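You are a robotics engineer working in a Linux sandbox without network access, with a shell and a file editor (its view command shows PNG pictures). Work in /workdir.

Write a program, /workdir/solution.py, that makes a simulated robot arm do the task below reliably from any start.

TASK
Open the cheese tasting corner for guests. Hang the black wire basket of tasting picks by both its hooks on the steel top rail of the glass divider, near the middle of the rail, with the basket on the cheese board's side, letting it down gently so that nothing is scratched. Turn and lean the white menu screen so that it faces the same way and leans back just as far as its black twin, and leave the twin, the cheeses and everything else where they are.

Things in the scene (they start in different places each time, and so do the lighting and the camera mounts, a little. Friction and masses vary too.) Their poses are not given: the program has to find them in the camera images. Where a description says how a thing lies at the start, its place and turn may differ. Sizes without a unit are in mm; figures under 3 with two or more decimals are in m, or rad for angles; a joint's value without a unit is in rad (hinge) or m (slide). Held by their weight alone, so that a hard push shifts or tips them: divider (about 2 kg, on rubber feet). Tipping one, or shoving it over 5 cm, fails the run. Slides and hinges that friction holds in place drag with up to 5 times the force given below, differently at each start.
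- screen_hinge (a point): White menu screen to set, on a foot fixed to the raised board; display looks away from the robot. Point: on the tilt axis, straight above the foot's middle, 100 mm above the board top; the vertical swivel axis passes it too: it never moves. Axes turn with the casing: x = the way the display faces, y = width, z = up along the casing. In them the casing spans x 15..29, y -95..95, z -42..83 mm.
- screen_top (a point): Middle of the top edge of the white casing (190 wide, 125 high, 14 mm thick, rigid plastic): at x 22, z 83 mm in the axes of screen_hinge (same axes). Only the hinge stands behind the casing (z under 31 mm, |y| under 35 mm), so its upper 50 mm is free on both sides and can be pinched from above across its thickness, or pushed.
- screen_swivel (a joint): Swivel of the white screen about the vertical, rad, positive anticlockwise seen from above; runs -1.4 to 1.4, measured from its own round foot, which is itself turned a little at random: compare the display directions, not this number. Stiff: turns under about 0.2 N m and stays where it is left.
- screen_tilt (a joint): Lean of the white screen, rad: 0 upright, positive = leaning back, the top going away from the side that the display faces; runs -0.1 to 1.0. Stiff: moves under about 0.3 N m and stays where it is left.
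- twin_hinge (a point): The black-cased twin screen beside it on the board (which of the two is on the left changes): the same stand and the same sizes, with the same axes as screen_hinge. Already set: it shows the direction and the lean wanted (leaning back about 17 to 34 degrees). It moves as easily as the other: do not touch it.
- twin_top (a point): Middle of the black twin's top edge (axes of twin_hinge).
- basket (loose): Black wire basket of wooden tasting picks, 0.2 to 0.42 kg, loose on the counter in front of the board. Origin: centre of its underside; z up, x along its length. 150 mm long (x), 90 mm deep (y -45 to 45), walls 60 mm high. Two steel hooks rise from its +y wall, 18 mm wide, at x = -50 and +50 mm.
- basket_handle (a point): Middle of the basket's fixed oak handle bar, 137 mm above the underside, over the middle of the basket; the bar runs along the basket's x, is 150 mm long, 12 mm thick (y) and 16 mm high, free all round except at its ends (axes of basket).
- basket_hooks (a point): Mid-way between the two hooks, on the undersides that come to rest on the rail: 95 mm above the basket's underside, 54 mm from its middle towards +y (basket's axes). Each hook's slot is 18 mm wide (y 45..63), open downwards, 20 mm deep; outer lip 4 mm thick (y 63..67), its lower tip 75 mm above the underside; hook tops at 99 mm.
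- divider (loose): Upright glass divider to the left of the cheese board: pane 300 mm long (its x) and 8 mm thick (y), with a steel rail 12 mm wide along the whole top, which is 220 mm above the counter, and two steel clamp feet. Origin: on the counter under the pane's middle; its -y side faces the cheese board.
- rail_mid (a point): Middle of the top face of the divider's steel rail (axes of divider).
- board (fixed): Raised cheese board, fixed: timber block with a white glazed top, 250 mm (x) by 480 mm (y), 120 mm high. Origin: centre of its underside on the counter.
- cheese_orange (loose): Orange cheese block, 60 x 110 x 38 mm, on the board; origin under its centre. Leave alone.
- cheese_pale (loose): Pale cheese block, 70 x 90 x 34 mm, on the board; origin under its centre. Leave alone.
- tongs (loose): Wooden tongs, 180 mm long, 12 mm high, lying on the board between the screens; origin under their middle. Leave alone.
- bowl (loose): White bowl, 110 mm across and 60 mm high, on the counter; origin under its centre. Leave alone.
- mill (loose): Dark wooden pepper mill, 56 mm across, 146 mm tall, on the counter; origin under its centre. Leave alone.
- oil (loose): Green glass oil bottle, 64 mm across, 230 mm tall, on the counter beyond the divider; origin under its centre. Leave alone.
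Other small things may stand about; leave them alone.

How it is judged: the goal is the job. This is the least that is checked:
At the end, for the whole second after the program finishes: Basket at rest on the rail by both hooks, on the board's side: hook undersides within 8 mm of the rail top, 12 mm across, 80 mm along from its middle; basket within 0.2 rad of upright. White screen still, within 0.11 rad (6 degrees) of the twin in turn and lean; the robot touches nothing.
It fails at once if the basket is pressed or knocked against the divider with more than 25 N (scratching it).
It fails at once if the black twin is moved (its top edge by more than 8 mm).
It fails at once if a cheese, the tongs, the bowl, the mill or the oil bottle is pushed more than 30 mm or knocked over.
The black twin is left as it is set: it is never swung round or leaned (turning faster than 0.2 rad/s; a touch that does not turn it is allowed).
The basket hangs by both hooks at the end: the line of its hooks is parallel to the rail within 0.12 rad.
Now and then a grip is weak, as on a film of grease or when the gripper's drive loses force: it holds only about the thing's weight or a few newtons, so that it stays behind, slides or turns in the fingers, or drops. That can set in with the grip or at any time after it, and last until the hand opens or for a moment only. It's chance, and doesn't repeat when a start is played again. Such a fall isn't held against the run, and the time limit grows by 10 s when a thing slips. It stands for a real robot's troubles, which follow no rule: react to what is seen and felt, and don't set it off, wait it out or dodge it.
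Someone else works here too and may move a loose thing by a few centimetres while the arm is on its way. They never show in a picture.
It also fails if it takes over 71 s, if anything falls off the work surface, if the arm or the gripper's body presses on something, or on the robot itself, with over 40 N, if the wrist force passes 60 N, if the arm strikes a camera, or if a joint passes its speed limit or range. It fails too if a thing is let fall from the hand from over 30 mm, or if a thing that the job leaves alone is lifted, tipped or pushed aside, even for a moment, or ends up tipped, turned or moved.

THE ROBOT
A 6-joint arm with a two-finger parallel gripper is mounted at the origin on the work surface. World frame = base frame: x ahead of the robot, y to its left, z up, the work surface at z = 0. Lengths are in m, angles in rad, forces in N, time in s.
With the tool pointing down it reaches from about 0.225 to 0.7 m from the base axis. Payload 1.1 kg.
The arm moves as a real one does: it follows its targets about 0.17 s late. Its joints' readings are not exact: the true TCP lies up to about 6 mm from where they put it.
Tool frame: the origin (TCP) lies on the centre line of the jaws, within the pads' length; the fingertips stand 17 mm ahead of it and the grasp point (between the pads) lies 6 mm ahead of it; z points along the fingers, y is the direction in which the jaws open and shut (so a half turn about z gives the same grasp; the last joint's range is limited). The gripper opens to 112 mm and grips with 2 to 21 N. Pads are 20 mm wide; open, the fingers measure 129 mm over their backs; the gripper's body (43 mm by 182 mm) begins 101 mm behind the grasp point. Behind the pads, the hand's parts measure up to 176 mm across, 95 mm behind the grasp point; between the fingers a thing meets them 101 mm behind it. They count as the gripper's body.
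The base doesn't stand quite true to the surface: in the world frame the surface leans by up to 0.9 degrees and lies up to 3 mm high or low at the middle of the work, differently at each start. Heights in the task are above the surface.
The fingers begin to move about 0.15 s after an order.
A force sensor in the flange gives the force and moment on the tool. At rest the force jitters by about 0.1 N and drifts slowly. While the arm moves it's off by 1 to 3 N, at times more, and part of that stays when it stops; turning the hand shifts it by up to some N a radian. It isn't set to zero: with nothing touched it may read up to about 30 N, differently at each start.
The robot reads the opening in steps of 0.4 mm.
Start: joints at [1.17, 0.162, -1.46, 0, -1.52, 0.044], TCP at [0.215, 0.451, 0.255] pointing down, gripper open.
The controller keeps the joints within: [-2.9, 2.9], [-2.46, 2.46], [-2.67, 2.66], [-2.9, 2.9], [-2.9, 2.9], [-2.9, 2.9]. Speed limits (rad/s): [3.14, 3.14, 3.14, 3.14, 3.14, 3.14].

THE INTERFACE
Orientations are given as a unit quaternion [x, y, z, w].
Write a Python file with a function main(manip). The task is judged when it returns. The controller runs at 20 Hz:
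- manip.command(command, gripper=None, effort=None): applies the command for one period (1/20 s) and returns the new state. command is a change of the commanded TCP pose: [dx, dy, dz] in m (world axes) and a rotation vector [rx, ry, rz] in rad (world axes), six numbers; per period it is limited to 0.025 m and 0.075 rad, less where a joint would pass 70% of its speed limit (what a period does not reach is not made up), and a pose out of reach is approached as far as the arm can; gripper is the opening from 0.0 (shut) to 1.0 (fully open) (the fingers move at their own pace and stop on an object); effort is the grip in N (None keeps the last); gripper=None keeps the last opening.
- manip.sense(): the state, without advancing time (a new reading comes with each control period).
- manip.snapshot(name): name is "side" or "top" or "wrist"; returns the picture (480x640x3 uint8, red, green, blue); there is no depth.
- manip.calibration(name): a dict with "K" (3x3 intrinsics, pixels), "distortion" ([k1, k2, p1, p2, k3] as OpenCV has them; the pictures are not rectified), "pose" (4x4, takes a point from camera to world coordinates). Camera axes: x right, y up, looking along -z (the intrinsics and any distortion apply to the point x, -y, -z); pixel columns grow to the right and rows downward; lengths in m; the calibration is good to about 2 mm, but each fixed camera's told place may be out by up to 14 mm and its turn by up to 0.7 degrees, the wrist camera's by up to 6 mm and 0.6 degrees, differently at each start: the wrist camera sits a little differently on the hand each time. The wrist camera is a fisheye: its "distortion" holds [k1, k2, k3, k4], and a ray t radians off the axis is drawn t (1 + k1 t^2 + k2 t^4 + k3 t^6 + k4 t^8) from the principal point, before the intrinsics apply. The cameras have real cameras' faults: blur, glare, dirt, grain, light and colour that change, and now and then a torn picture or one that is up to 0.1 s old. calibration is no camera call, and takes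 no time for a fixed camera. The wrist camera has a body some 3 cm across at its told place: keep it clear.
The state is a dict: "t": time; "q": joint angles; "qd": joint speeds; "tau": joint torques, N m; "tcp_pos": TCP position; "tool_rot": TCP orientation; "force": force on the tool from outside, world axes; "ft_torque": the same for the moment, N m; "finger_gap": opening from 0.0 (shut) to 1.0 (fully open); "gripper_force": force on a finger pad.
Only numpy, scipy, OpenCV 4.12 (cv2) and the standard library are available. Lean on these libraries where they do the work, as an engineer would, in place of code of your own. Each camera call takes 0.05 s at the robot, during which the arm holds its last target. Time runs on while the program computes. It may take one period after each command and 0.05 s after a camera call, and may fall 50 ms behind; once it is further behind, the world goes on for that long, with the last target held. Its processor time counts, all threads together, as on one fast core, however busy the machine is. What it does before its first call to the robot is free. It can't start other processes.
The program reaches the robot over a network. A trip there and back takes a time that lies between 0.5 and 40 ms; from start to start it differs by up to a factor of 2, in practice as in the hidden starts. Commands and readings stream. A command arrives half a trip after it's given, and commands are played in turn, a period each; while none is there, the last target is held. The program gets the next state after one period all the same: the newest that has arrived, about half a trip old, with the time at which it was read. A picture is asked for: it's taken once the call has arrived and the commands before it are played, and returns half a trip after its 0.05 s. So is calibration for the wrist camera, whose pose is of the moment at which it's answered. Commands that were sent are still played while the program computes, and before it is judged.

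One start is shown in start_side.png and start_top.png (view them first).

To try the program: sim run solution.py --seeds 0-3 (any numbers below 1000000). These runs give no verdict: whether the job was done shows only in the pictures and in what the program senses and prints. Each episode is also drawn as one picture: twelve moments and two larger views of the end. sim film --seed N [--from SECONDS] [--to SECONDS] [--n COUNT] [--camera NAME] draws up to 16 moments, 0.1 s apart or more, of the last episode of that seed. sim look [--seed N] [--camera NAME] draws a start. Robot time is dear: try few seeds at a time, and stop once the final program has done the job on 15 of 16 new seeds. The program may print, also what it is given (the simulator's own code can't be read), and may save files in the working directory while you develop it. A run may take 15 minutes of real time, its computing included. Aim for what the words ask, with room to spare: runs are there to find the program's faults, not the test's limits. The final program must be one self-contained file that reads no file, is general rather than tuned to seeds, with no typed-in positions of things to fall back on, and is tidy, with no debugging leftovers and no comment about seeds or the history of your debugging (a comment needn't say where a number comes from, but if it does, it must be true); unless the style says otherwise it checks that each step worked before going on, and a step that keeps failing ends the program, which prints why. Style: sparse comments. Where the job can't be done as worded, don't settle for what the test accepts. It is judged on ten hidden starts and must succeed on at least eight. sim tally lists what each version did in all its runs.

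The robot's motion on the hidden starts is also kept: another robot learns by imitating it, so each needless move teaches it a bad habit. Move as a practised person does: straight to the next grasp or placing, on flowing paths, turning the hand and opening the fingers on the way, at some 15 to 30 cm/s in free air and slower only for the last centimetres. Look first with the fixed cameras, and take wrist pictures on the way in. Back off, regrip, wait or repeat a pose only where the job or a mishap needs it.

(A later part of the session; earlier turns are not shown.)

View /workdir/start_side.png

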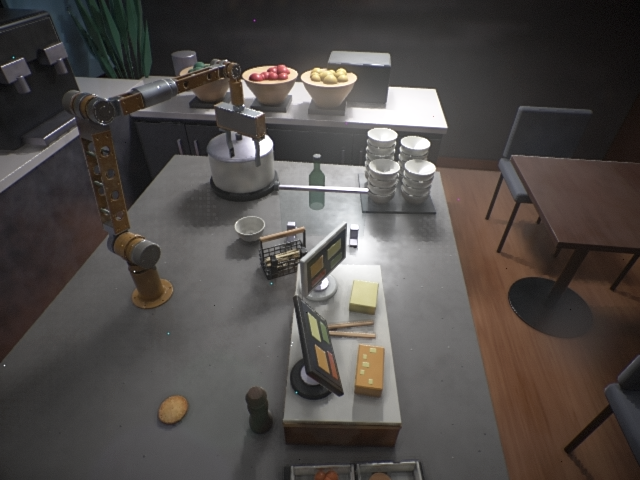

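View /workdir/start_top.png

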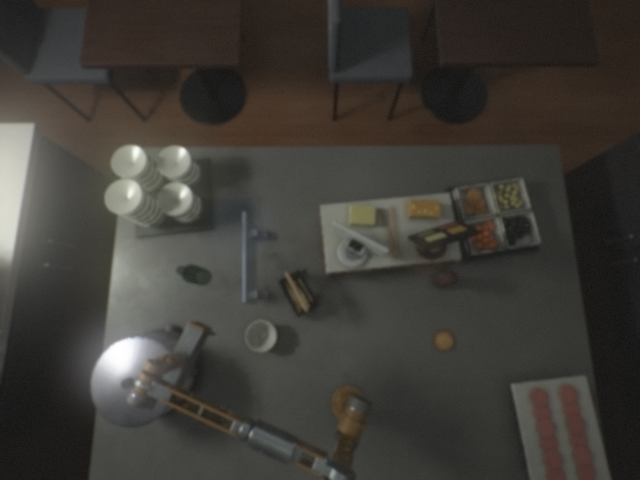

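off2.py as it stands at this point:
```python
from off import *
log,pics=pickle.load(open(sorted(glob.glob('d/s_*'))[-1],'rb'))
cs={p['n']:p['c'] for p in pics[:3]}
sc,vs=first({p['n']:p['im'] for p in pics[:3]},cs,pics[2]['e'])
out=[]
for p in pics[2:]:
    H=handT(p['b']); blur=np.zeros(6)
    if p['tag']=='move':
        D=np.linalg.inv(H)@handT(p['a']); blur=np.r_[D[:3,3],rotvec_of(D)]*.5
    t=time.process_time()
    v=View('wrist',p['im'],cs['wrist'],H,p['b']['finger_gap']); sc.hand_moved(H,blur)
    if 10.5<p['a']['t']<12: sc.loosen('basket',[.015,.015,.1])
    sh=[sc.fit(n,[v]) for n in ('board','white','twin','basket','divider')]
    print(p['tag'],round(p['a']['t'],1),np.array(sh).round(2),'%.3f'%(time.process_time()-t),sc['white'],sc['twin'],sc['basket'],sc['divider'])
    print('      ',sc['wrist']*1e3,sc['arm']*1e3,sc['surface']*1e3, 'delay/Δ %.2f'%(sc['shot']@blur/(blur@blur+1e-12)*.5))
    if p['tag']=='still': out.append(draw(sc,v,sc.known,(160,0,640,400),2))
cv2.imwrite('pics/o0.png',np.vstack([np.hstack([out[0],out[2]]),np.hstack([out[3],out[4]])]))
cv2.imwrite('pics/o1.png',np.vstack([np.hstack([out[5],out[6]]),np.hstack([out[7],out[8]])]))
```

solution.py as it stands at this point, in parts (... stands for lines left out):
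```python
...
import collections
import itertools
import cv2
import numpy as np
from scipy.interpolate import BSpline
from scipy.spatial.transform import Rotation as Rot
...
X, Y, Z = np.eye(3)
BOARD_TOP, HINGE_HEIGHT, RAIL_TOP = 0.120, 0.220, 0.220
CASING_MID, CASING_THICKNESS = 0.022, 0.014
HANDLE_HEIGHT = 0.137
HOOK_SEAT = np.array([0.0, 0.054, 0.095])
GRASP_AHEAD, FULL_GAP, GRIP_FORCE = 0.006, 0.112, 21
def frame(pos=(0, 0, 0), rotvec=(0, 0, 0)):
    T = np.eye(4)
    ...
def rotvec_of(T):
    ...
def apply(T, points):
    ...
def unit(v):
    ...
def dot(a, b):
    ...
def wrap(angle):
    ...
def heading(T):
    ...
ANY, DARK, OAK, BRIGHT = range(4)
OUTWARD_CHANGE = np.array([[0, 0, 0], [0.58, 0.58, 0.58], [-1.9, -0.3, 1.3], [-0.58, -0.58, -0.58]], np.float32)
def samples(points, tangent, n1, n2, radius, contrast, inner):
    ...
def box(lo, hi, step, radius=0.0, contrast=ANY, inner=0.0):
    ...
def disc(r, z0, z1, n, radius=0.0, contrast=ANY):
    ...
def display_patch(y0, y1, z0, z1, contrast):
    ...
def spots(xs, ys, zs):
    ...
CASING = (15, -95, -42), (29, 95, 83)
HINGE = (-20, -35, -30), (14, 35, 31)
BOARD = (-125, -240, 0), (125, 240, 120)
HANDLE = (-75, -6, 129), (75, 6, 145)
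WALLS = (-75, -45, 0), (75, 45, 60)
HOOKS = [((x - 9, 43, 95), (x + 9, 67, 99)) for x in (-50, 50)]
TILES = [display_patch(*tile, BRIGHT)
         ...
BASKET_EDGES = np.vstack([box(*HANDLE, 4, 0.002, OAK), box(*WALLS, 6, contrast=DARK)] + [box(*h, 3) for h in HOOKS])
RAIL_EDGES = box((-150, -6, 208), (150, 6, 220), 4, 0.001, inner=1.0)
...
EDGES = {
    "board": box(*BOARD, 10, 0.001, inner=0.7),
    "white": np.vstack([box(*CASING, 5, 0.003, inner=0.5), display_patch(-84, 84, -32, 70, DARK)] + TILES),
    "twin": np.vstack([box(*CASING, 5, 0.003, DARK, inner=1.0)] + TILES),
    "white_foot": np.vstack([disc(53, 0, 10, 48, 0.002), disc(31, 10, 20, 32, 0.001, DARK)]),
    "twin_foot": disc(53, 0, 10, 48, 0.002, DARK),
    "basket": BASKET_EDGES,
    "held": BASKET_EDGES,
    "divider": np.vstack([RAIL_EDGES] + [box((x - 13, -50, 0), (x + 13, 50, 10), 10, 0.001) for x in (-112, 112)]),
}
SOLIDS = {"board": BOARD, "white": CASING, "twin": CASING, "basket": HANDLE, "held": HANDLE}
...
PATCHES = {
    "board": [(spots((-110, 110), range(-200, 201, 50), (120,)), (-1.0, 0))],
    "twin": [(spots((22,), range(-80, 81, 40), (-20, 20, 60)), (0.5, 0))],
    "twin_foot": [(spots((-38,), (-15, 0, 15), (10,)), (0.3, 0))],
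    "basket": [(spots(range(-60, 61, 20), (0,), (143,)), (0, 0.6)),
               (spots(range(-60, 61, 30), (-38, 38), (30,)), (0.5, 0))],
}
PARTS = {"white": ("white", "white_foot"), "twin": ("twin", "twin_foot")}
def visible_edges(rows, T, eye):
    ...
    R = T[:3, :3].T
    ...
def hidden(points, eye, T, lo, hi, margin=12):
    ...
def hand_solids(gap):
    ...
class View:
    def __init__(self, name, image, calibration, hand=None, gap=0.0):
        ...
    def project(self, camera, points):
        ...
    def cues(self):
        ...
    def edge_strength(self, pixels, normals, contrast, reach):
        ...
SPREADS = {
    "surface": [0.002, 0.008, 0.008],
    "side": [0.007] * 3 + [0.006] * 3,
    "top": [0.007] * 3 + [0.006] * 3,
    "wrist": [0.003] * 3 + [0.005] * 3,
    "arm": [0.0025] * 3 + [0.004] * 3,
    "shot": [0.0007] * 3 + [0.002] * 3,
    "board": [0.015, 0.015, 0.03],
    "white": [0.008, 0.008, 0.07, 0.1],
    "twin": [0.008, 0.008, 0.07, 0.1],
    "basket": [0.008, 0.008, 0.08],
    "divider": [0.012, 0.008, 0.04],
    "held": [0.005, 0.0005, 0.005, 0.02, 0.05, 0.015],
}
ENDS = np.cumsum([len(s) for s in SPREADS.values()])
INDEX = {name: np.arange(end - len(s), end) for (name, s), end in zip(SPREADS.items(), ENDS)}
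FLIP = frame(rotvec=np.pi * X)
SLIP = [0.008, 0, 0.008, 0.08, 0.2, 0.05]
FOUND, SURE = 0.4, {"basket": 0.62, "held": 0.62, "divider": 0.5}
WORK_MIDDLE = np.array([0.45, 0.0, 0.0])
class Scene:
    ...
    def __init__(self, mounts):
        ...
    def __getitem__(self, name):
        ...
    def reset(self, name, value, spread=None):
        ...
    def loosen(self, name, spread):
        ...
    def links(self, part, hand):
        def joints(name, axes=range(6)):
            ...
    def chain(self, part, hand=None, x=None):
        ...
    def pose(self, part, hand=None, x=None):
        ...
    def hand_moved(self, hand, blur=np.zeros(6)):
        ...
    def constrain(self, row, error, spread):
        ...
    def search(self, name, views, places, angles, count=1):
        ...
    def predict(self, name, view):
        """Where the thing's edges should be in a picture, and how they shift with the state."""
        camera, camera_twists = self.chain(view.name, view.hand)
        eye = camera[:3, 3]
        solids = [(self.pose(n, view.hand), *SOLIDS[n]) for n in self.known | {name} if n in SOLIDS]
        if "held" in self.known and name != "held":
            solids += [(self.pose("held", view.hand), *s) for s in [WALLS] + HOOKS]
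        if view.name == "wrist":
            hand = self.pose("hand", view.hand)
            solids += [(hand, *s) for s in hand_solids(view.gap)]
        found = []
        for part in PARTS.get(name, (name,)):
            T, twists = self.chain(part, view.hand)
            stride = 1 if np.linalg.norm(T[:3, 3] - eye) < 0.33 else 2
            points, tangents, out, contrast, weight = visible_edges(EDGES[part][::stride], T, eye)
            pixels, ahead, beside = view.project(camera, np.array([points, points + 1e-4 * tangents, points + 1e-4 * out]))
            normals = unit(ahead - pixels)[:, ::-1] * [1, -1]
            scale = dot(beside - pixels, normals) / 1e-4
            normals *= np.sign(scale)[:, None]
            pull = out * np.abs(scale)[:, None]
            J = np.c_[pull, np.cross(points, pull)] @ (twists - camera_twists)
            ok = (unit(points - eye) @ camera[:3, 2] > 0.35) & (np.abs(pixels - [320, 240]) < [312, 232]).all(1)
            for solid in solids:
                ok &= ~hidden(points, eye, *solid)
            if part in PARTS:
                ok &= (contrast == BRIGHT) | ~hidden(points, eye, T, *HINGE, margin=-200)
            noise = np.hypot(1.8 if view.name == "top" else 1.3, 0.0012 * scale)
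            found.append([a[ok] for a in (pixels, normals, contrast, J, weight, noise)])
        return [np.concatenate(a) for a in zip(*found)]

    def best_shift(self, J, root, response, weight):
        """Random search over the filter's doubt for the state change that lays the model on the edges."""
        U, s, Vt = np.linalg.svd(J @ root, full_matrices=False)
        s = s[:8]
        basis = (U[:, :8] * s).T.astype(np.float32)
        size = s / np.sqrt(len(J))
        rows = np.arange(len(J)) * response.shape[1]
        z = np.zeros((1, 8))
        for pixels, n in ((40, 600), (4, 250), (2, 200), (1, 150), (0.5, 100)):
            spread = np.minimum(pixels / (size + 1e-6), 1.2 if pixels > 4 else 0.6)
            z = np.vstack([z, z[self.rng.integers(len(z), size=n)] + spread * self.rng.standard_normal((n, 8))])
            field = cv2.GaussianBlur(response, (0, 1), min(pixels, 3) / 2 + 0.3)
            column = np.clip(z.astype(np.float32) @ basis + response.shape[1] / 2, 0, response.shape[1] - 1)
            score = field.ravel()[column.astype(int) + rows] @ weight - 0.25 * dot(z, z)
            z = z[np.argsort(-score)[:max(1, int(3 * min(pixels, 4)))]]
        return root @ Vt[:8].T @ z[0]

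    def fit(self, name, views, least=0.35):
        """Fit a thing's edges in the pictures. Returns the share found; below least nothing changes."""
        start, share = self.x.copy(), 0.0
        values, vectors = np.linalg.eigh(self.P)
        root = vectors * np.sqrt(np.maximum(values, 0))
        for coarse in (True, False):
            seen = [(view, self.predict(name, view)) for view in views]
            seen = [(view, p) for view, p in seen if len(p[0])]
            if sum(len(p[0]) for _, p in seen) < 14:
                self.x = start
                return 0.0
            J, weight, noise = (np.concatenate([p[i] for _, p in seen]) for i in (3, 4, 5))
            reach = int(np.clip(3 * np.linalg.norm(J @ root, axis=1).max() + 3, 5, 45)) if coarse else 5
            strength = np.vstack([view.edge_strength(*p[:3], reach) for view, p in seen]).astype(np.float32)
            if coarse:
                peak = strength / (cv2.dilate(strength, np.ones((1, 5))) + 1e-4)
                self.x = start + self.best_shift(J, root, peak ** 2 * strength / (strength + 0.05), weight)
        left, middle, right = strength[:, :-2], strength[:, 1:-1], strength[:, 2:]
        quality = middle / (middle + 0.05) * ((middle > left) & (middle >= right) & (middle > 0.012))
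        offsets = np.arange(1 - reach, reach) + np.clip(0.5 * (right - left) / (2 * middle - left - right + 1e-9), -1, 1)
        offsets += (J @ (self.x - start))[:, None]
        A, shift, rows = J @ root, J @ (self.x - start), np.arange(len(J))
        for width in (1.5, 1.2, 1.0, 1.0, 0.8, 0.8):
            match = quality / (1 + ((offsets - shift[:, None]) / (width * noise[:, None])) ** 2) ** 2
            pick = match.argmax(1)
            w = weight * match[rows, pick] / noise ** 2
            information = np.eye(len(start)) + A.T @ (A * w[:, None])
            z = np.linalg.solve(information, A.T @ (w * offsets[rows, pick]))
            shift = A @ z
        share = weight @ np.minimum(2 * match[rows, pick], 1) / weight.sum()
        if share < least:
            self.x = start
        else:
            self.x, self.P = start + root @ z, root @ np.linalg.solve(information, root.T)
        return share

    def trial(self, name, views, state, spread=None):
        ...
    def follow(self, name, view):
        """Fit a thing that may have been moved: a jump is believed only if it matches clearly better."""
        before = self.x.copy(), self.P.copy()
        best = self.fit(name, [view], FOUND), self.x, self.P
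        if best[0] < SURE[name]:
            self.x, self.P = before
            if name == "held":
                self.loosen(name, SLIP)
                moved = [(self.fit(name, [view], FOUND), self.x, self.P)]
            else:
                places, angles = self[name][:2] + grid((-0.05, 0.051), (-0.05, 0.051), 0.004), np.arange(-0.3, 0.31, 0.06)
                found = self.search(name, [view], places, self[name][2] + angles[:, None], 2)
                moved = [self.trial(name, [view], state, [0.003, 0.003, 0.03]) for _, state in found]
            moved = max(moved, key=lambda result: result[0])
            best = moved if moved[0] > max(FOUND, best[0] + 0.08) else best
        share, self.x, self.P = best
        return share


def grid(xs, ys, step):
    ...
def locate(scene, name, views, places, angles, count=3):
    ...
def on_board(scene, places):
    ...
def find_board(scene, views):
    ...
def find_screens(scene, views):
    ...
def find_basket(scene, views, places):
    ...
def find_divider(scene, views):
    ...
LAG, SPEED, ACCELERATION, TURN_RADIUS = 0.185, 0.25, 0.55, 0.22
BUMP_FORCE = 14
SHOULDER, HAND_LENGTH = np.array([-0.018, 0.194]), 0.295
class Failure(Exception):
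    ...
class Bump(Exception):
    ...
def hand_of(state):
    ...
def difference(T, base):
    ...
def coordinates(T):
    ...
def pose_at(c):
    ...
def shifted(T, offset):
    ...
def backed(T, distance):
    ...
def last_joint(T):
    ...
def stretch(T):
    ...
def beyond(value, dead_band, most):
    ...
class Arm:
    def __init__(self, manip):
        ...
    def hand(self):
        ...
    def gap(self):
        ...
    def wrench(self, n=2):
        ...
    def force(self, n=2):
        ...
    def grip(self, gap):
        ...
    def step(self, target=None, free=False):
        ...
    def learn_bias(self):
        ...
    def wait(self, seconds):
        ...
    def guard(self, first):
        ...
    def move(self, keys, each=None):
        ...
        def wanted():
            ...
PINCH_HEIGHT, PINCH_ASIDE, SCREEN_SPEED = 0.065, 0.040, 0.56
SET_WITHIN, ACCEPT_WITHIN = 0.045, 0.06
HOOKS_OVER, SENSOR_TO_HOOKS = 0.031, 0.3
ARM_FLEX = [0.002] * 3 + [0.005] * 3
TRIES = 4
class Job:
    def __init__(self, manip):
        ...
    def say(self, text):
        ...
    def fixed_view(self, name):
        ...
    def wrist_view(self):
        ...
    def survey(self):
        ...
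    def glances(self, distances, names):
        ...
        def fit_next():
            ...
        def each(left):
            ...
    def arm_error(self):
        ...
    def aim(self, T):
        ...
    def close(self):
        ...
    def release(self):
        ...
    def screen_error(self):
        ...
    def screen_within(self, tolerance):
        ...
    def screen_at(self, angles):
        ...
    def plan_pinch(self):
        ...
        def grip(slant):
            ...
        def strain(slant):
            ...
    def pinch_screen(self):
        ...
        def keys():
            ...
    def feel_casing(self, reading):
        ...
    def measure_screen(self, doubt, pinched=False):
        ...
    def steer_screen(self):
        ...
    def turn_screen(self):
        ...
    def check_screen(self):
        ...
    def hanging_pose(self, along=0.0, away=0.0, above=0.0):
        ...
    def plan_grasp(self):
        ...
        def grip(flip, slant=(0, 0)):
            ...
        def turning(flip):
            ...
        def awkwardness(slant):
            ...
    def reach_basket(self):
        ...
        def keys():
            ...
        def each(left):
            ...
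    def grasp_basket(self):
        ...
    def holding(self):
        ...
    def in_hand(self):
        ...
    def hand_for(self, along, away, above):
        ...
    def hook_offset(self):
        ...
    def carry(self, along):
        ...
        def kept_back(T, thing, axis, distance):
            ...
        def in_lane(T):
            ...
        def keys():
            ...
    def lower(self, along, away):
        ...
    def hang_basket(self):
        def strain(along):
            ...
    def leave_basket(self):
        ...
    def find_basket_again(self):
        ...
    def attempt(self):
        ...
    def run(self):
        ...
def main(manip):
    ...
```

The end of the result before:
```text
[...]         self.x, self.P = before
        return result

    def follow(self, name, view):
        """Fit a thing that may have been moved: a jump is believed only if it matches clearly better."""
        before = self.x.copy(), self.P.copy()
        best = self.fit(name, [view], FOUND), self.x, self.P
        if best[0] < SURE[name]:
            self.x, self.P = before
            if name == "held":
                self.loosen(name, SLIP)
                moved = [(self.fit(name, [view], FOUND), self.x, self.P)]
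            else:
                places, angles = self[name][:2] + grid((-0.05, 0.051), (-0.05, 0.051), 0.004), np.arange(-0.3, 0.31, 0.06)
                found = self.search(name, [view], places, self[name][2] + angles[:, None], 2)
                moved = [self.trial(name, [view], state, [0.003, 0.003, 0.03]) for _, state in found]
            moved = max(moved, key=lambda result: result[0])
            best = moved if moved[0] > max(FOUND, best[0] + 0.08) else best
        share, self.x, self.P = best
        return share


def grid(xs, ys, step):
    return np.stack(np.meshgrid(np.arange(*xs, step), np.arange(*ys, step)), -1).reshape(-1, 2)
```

```bash
cd /workdir; python3 - <<'E'
exec(open('ed.py').read())
rep("            pixels, ahead, beside = view.project(camera, np.array([points, points + 1e-4 * tangents, points + 1e-4 * out]))","            pixels, ahead, beside = view.project(camera, points + 1e-4 * np.array([0 * out, tangents, out]))")
rep("        offsets = np.arange(1 - reach, reach) + np.clip(0.5 * (right - left) / (2 * middle - left - right + 1e-9), -1, 1)\n        offsets += (J @ (self.x - start))[:, None]\n        A, shift, rows = J @ root, J @ (self.x - start), np.arange(len(J))\n",
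"        A, shift, rows = J @ root, J @ (self.x - start), np.arange(len(J))\n        subpixel = np.clip(0.5 * (right - left) / (2 * middle - left - right + 1e-9), -1, 1)\n        offsets = shift[:, None] + np.arange(1 - reach, reach) + subpixel\n")
rep("""                places, angles = self[name][:2] + grid((-0.05, 0.051), (-0.05, 0.051), 0.004), np.arange(-0.3, 0.31, 0.06)
                found = self.search(name, [view], places, self[name][2] + angles[:, None], 2)""","""                places = self[name][:2] + grid((-0.05, 0.051), (-0.05, 0.051), 0.004)
                found = self.search(name, [view], places, self[name][2] + np.arange(-0.3, 0.31, 0.06)[:, None], 2)""")
rep("start, share = self.x.copy(), 0.0","start = self.x.copy()")
rep("        s = s[:8]\n        basis = (U[:, :8] * s).T.astype(np.float32)\n        size = s / np.sqrt(len(J))","        basis = (U * s)[:, :8].T.astype(np.float32)\n        size = s[:8] / np.sqrt(len(J))")
save()
E
sim run solution.py --seeds 100-107
```

```text
seed 100: ran (22.62 s, 1.08 s of it while the program computed)
  peaks (forces smoothed over 0.04 s; joint_speed as a share of its limit): {'wrist_N': 7.9, 'joint_speed': 0.48}
  printed:
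     10.2 s  screen against its twin: turn -0.005, lean +0.032 rad
     21.3 s  basket hangs: hooks +1 along, -3 across, +0 mm over the rail's middle; lean 0.08, 0.00, turn 0.00 rad
    Done.
seed 101: ran (20.63 s, 1.14 s of it while the program computed)
  peaks (forces smoothed over 0.04 s; joint_speed as a share of its limit): {'wrist_N': 15.77, 'joint_speed': 0.48}
  printed:
      9.8 s  screen against its twin: turn -0.036, lean +0.021 rad
     19.3 s  basket hangs: hooks +2 along, -4 across, -0 mm over the rail's middle; lean 0.06, -0.00, turn 0.00 rad
    Done.
seed 102: ran (25.92 s, 1.07 s of it while the program computed)
  peaks (forces smoothed over 0.04 s; joint_speed as a share of its limit): {'wrist_N': 8.49, 'joint_speed': 0.36}; upsets: ['basket was moved 26 mm at 16.3 s']
  printed:
     14.7 s  screen against its twin: turn -0.025, lean -0.003 rad
     24.6 s  basket hangs: hooks +0 along, -4 across, +2 mm over the rail's middle; lean 0.08, 0.00, turn 0.01 rad
    Done.
seed 103: ran (20.76 s, 0.94 s of it while the program computed)
  peaks (forces smoothed over 0.04 s; joint_speed as a share of its limit): {'wrist_N': 8.51, 'joint_speed': 0.55}; upsets: ['basket was moved 18 mm at 11.1 s']
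  printed:
     10.3 s  screen against its twin: turn +0.020, lean -0.005 rad
     19.4 s  basket hangs: hooks +3 along, -3 across, -2 mm over the rail's middle; lean 0.06, -0.01, turn 0.00 rad
    Done.
seed 104: ran (21.32 s, 0.83 s of it while the program computed)
  peaks (forces smoothed over 0.04 s; joint_speed as a share of its limit): {'wrist_N': 14.79, 'joint_speed': 0.43}
  printed:
      9.3 s  screen against its twin: turn -0.006, lean +0.015 rad
     20.0 s  basket hangs: hooks +1 along, -4 across, +2 mm over the rail's middle; lean 0.08, 0.00, turn 0.00 rad
    Done.
seed 105: ran (19.14 s, 0.96 s of it while the program computed)
  peaks (forces smoothed over 0.04 s; joint_speed as a share of its limit): {'wrist_N': 8.03, 'joint_speed': 0.56}; upsets: ['basket was moved 29 mm at 10.4 s']
  printed:
      9.3 s  screen against its twin: turn -0.030, lean -0.042 rad
     17.8 s  basket hangs: hooks +2 along, -3 across, -1 mm over the rail's middle; lean 0.07, -0.00, turn 0.00 rad
    Done.
seed 106: ran (21.6 s, 0.91 s of it while the program computed)
  peaks (forces smoothed over 0.04 s; joint_speed as a share of its limit): {'wrist_N': 6.79, 'joint_speed': 0.4}
  printed:
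     10.9 s  screen against its twin: turn -0.018, lean +0.007 rad
     20.3 s  basket hangs: hooks +1 along, -4 across, +2 mm over the rail's middle; lean 0.08, -0.01, turn 0.01 rad
    Done.
seed 107: ran (20.26 s, 0.87 s of it while the program computed)
  peaks (forces smoothed over 0.04 s; joint_speed as a share of its limit): {'wrist_N': 11.08, 'joint_speed': 0.25}
  printed:
      9.2 s  screen against its twin: turn -0.050, lean +0.024 rad
     18.9 s  basket hangs: hooks +2 along, -2 across, +0 mm over the rail's middle; lean 0.07, 0.01, turn 0.01 rad
    Done.
seed 100 drawn, picture: /workdir/pics/film_42_100.png
seed 101 drawn, picture: /workdir/pics/film_42_101.png
seed 102 drawn, picture: /workdir/pics/film_42_102.png
seed 103 drawn, picture: /workdir/pics/film_42_103.png
seed 104 drawn, picture: /workdir/pics/film_42_104.png
seed 105 drawn, picture: /workdir/pics/film_42_105.png
seed 106 drawn, picture: /workdir/pics/film_42_106.png
seed 107 drawn, picture: /workdir/pics/film_42_107.png
8 run
```

```bash
cd /workdir; cat > ends.py <<'E'
import cv2,glob,sys,numpy as np
fs=sorted(glob.glob(sys.argv[1])); t=[]
for f in fs:
    im=cv2.imread(f)[675:]; a=im[60:330,0:480]; b=cv2.resize(im[120:270,760:1050],(522,270),interpolation=cv2.INTER_CUBIC); x=np.hstack([a,b]).copy(); cv2.putText(x,f[-7:-4],(5,20),0,.7,(0,255,0),2); t.append(x)
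cv2.imwrite('pics/o0.png',np.vstack([np.hstack(t[i:i+2]) for i in range(0,len(t),2)]))
E
python3 ends.py 'pics/film_42_*'; sim film --seed 102 --from 5.5 --to 15 --n 16 --camera wrist
```

View /workdir/pics/o0.png

```text
picture: /workdir/pics/part_0_102.png
```

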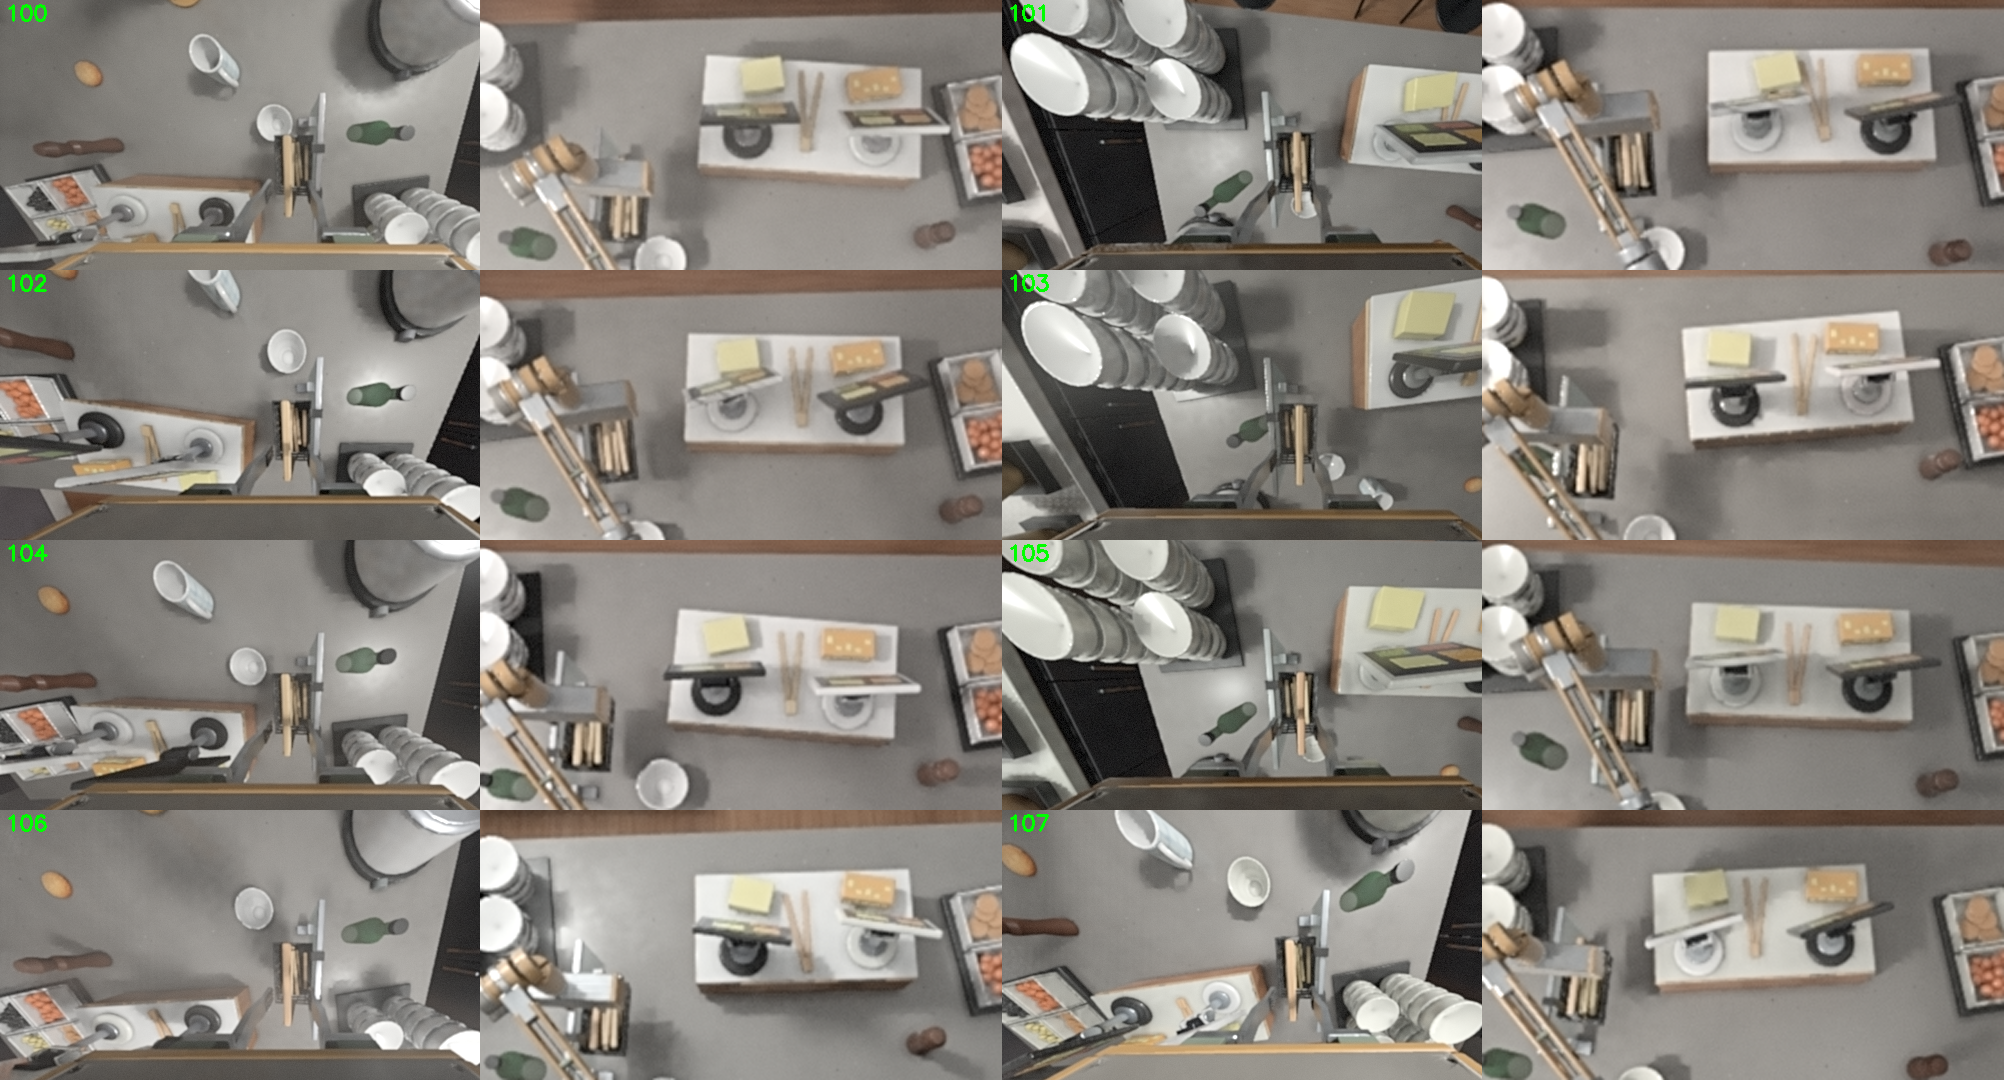

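View /workdir/pics/part_0_102.png

```bash
cd /workdir; python3 mkdev.py; sim run dev.py --seeds 102
```

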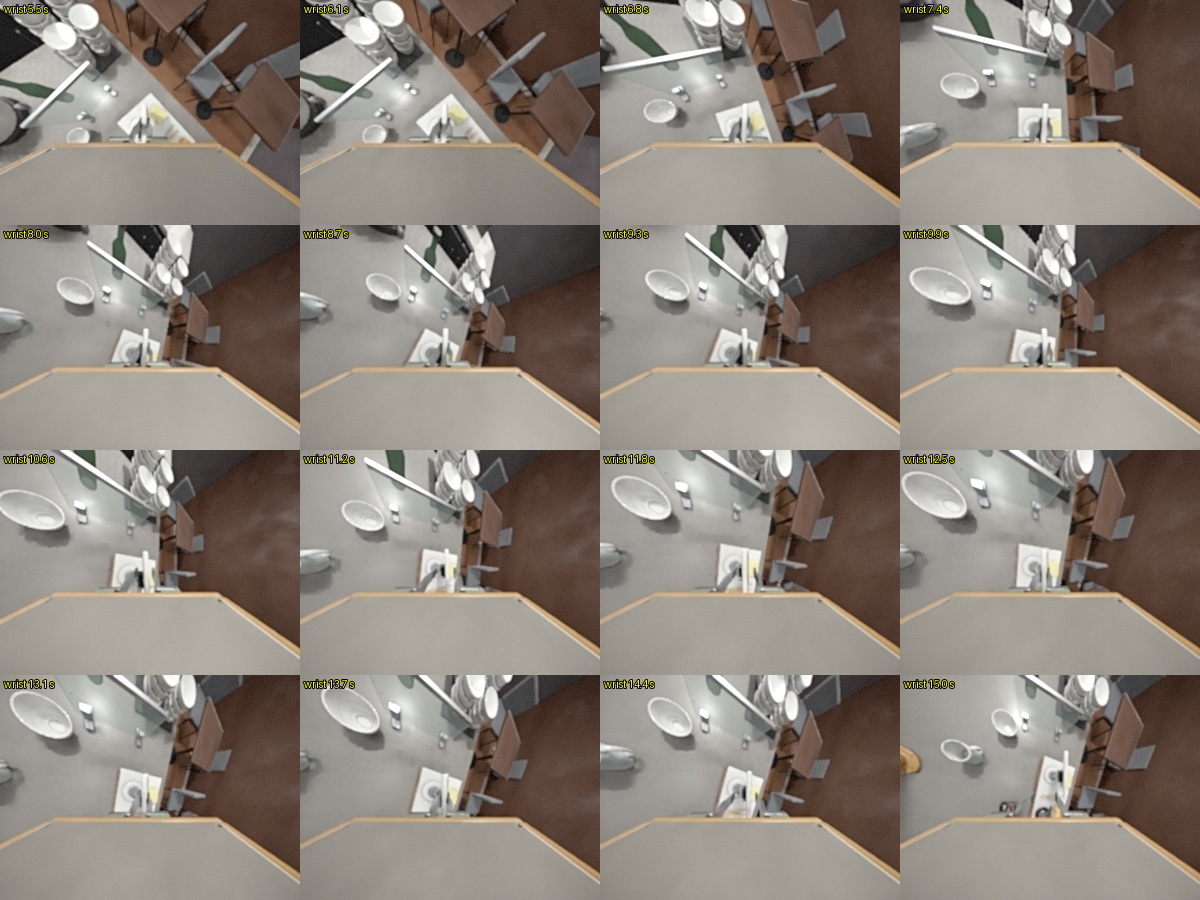

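```text
seed 102: ran (24.52 s, 0.9 s of it while the program computed)
  peaks (forces smoothed over 0.04 s; joint_speed as a share of its limit): {'wrist_N': 6.77, 'joint_speed': 0.29}; upsets: ['basket was moved 26 mm at 14.9 s']
  printed:
      5.4 s    measure [ 0.669  0.069 -0.806  0.115] twin [ 0.652 -0.211  0.285  0.545] err [1.091 0.43 ] gap 14.2 share 0.63
      8.2 s    measure [0.667 0.069 0.329 0.503] twin [ 0.651 -0.211  0.285  0.545] err [-0.044  0.043] gap 15.7 share 0.59
      9.3 s    measure [0.667 0.069 0.346 0.491] twin [ 0.651 -0.211  0.285  0.545] err [-0.061  0.054] gap 60.2 share 0.59
      9.3 s  screen against its twin: turn +0.061, lean -0.054 rad
     11.3 s    measure [0.667 0.069 0.339 0.494] twin [ 0.65  -0.211  0.285  0.546] err [-0.054  0.052] gap 14.2 share 0.66
     12.2 s    measure [0.667 0.069 0.309 0.541] twin [ 0.65  -0.211  0.285  0.546] err [-0.024  0.005] gap 14.6 share 0.66
     13.3 s    measure [0.667 0.069 0.299 0.546] twin [ 0.65  -0.211  0.285  0.546] err [-0.014  0.   ] gap 60.2 share 0.58
     13.3 s  screen against its twin: turn +0.014, lean -0.000 rad
     21.9 s    lower [0.0004 0.0024 0.001 ] [0.1 0.2 4.1 0.1 0.4 0. ]
     23.2 s  basket hangs: hooks -0 along, -3 across, +2 mm over the rail's middle; lean 0.08, 0.01, turn 0.01 rad
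    Done.
    d/r_1799221044558.pkl
seed 102 drawn, picture: /workdir/pics/film_43_102.png
1 run
```

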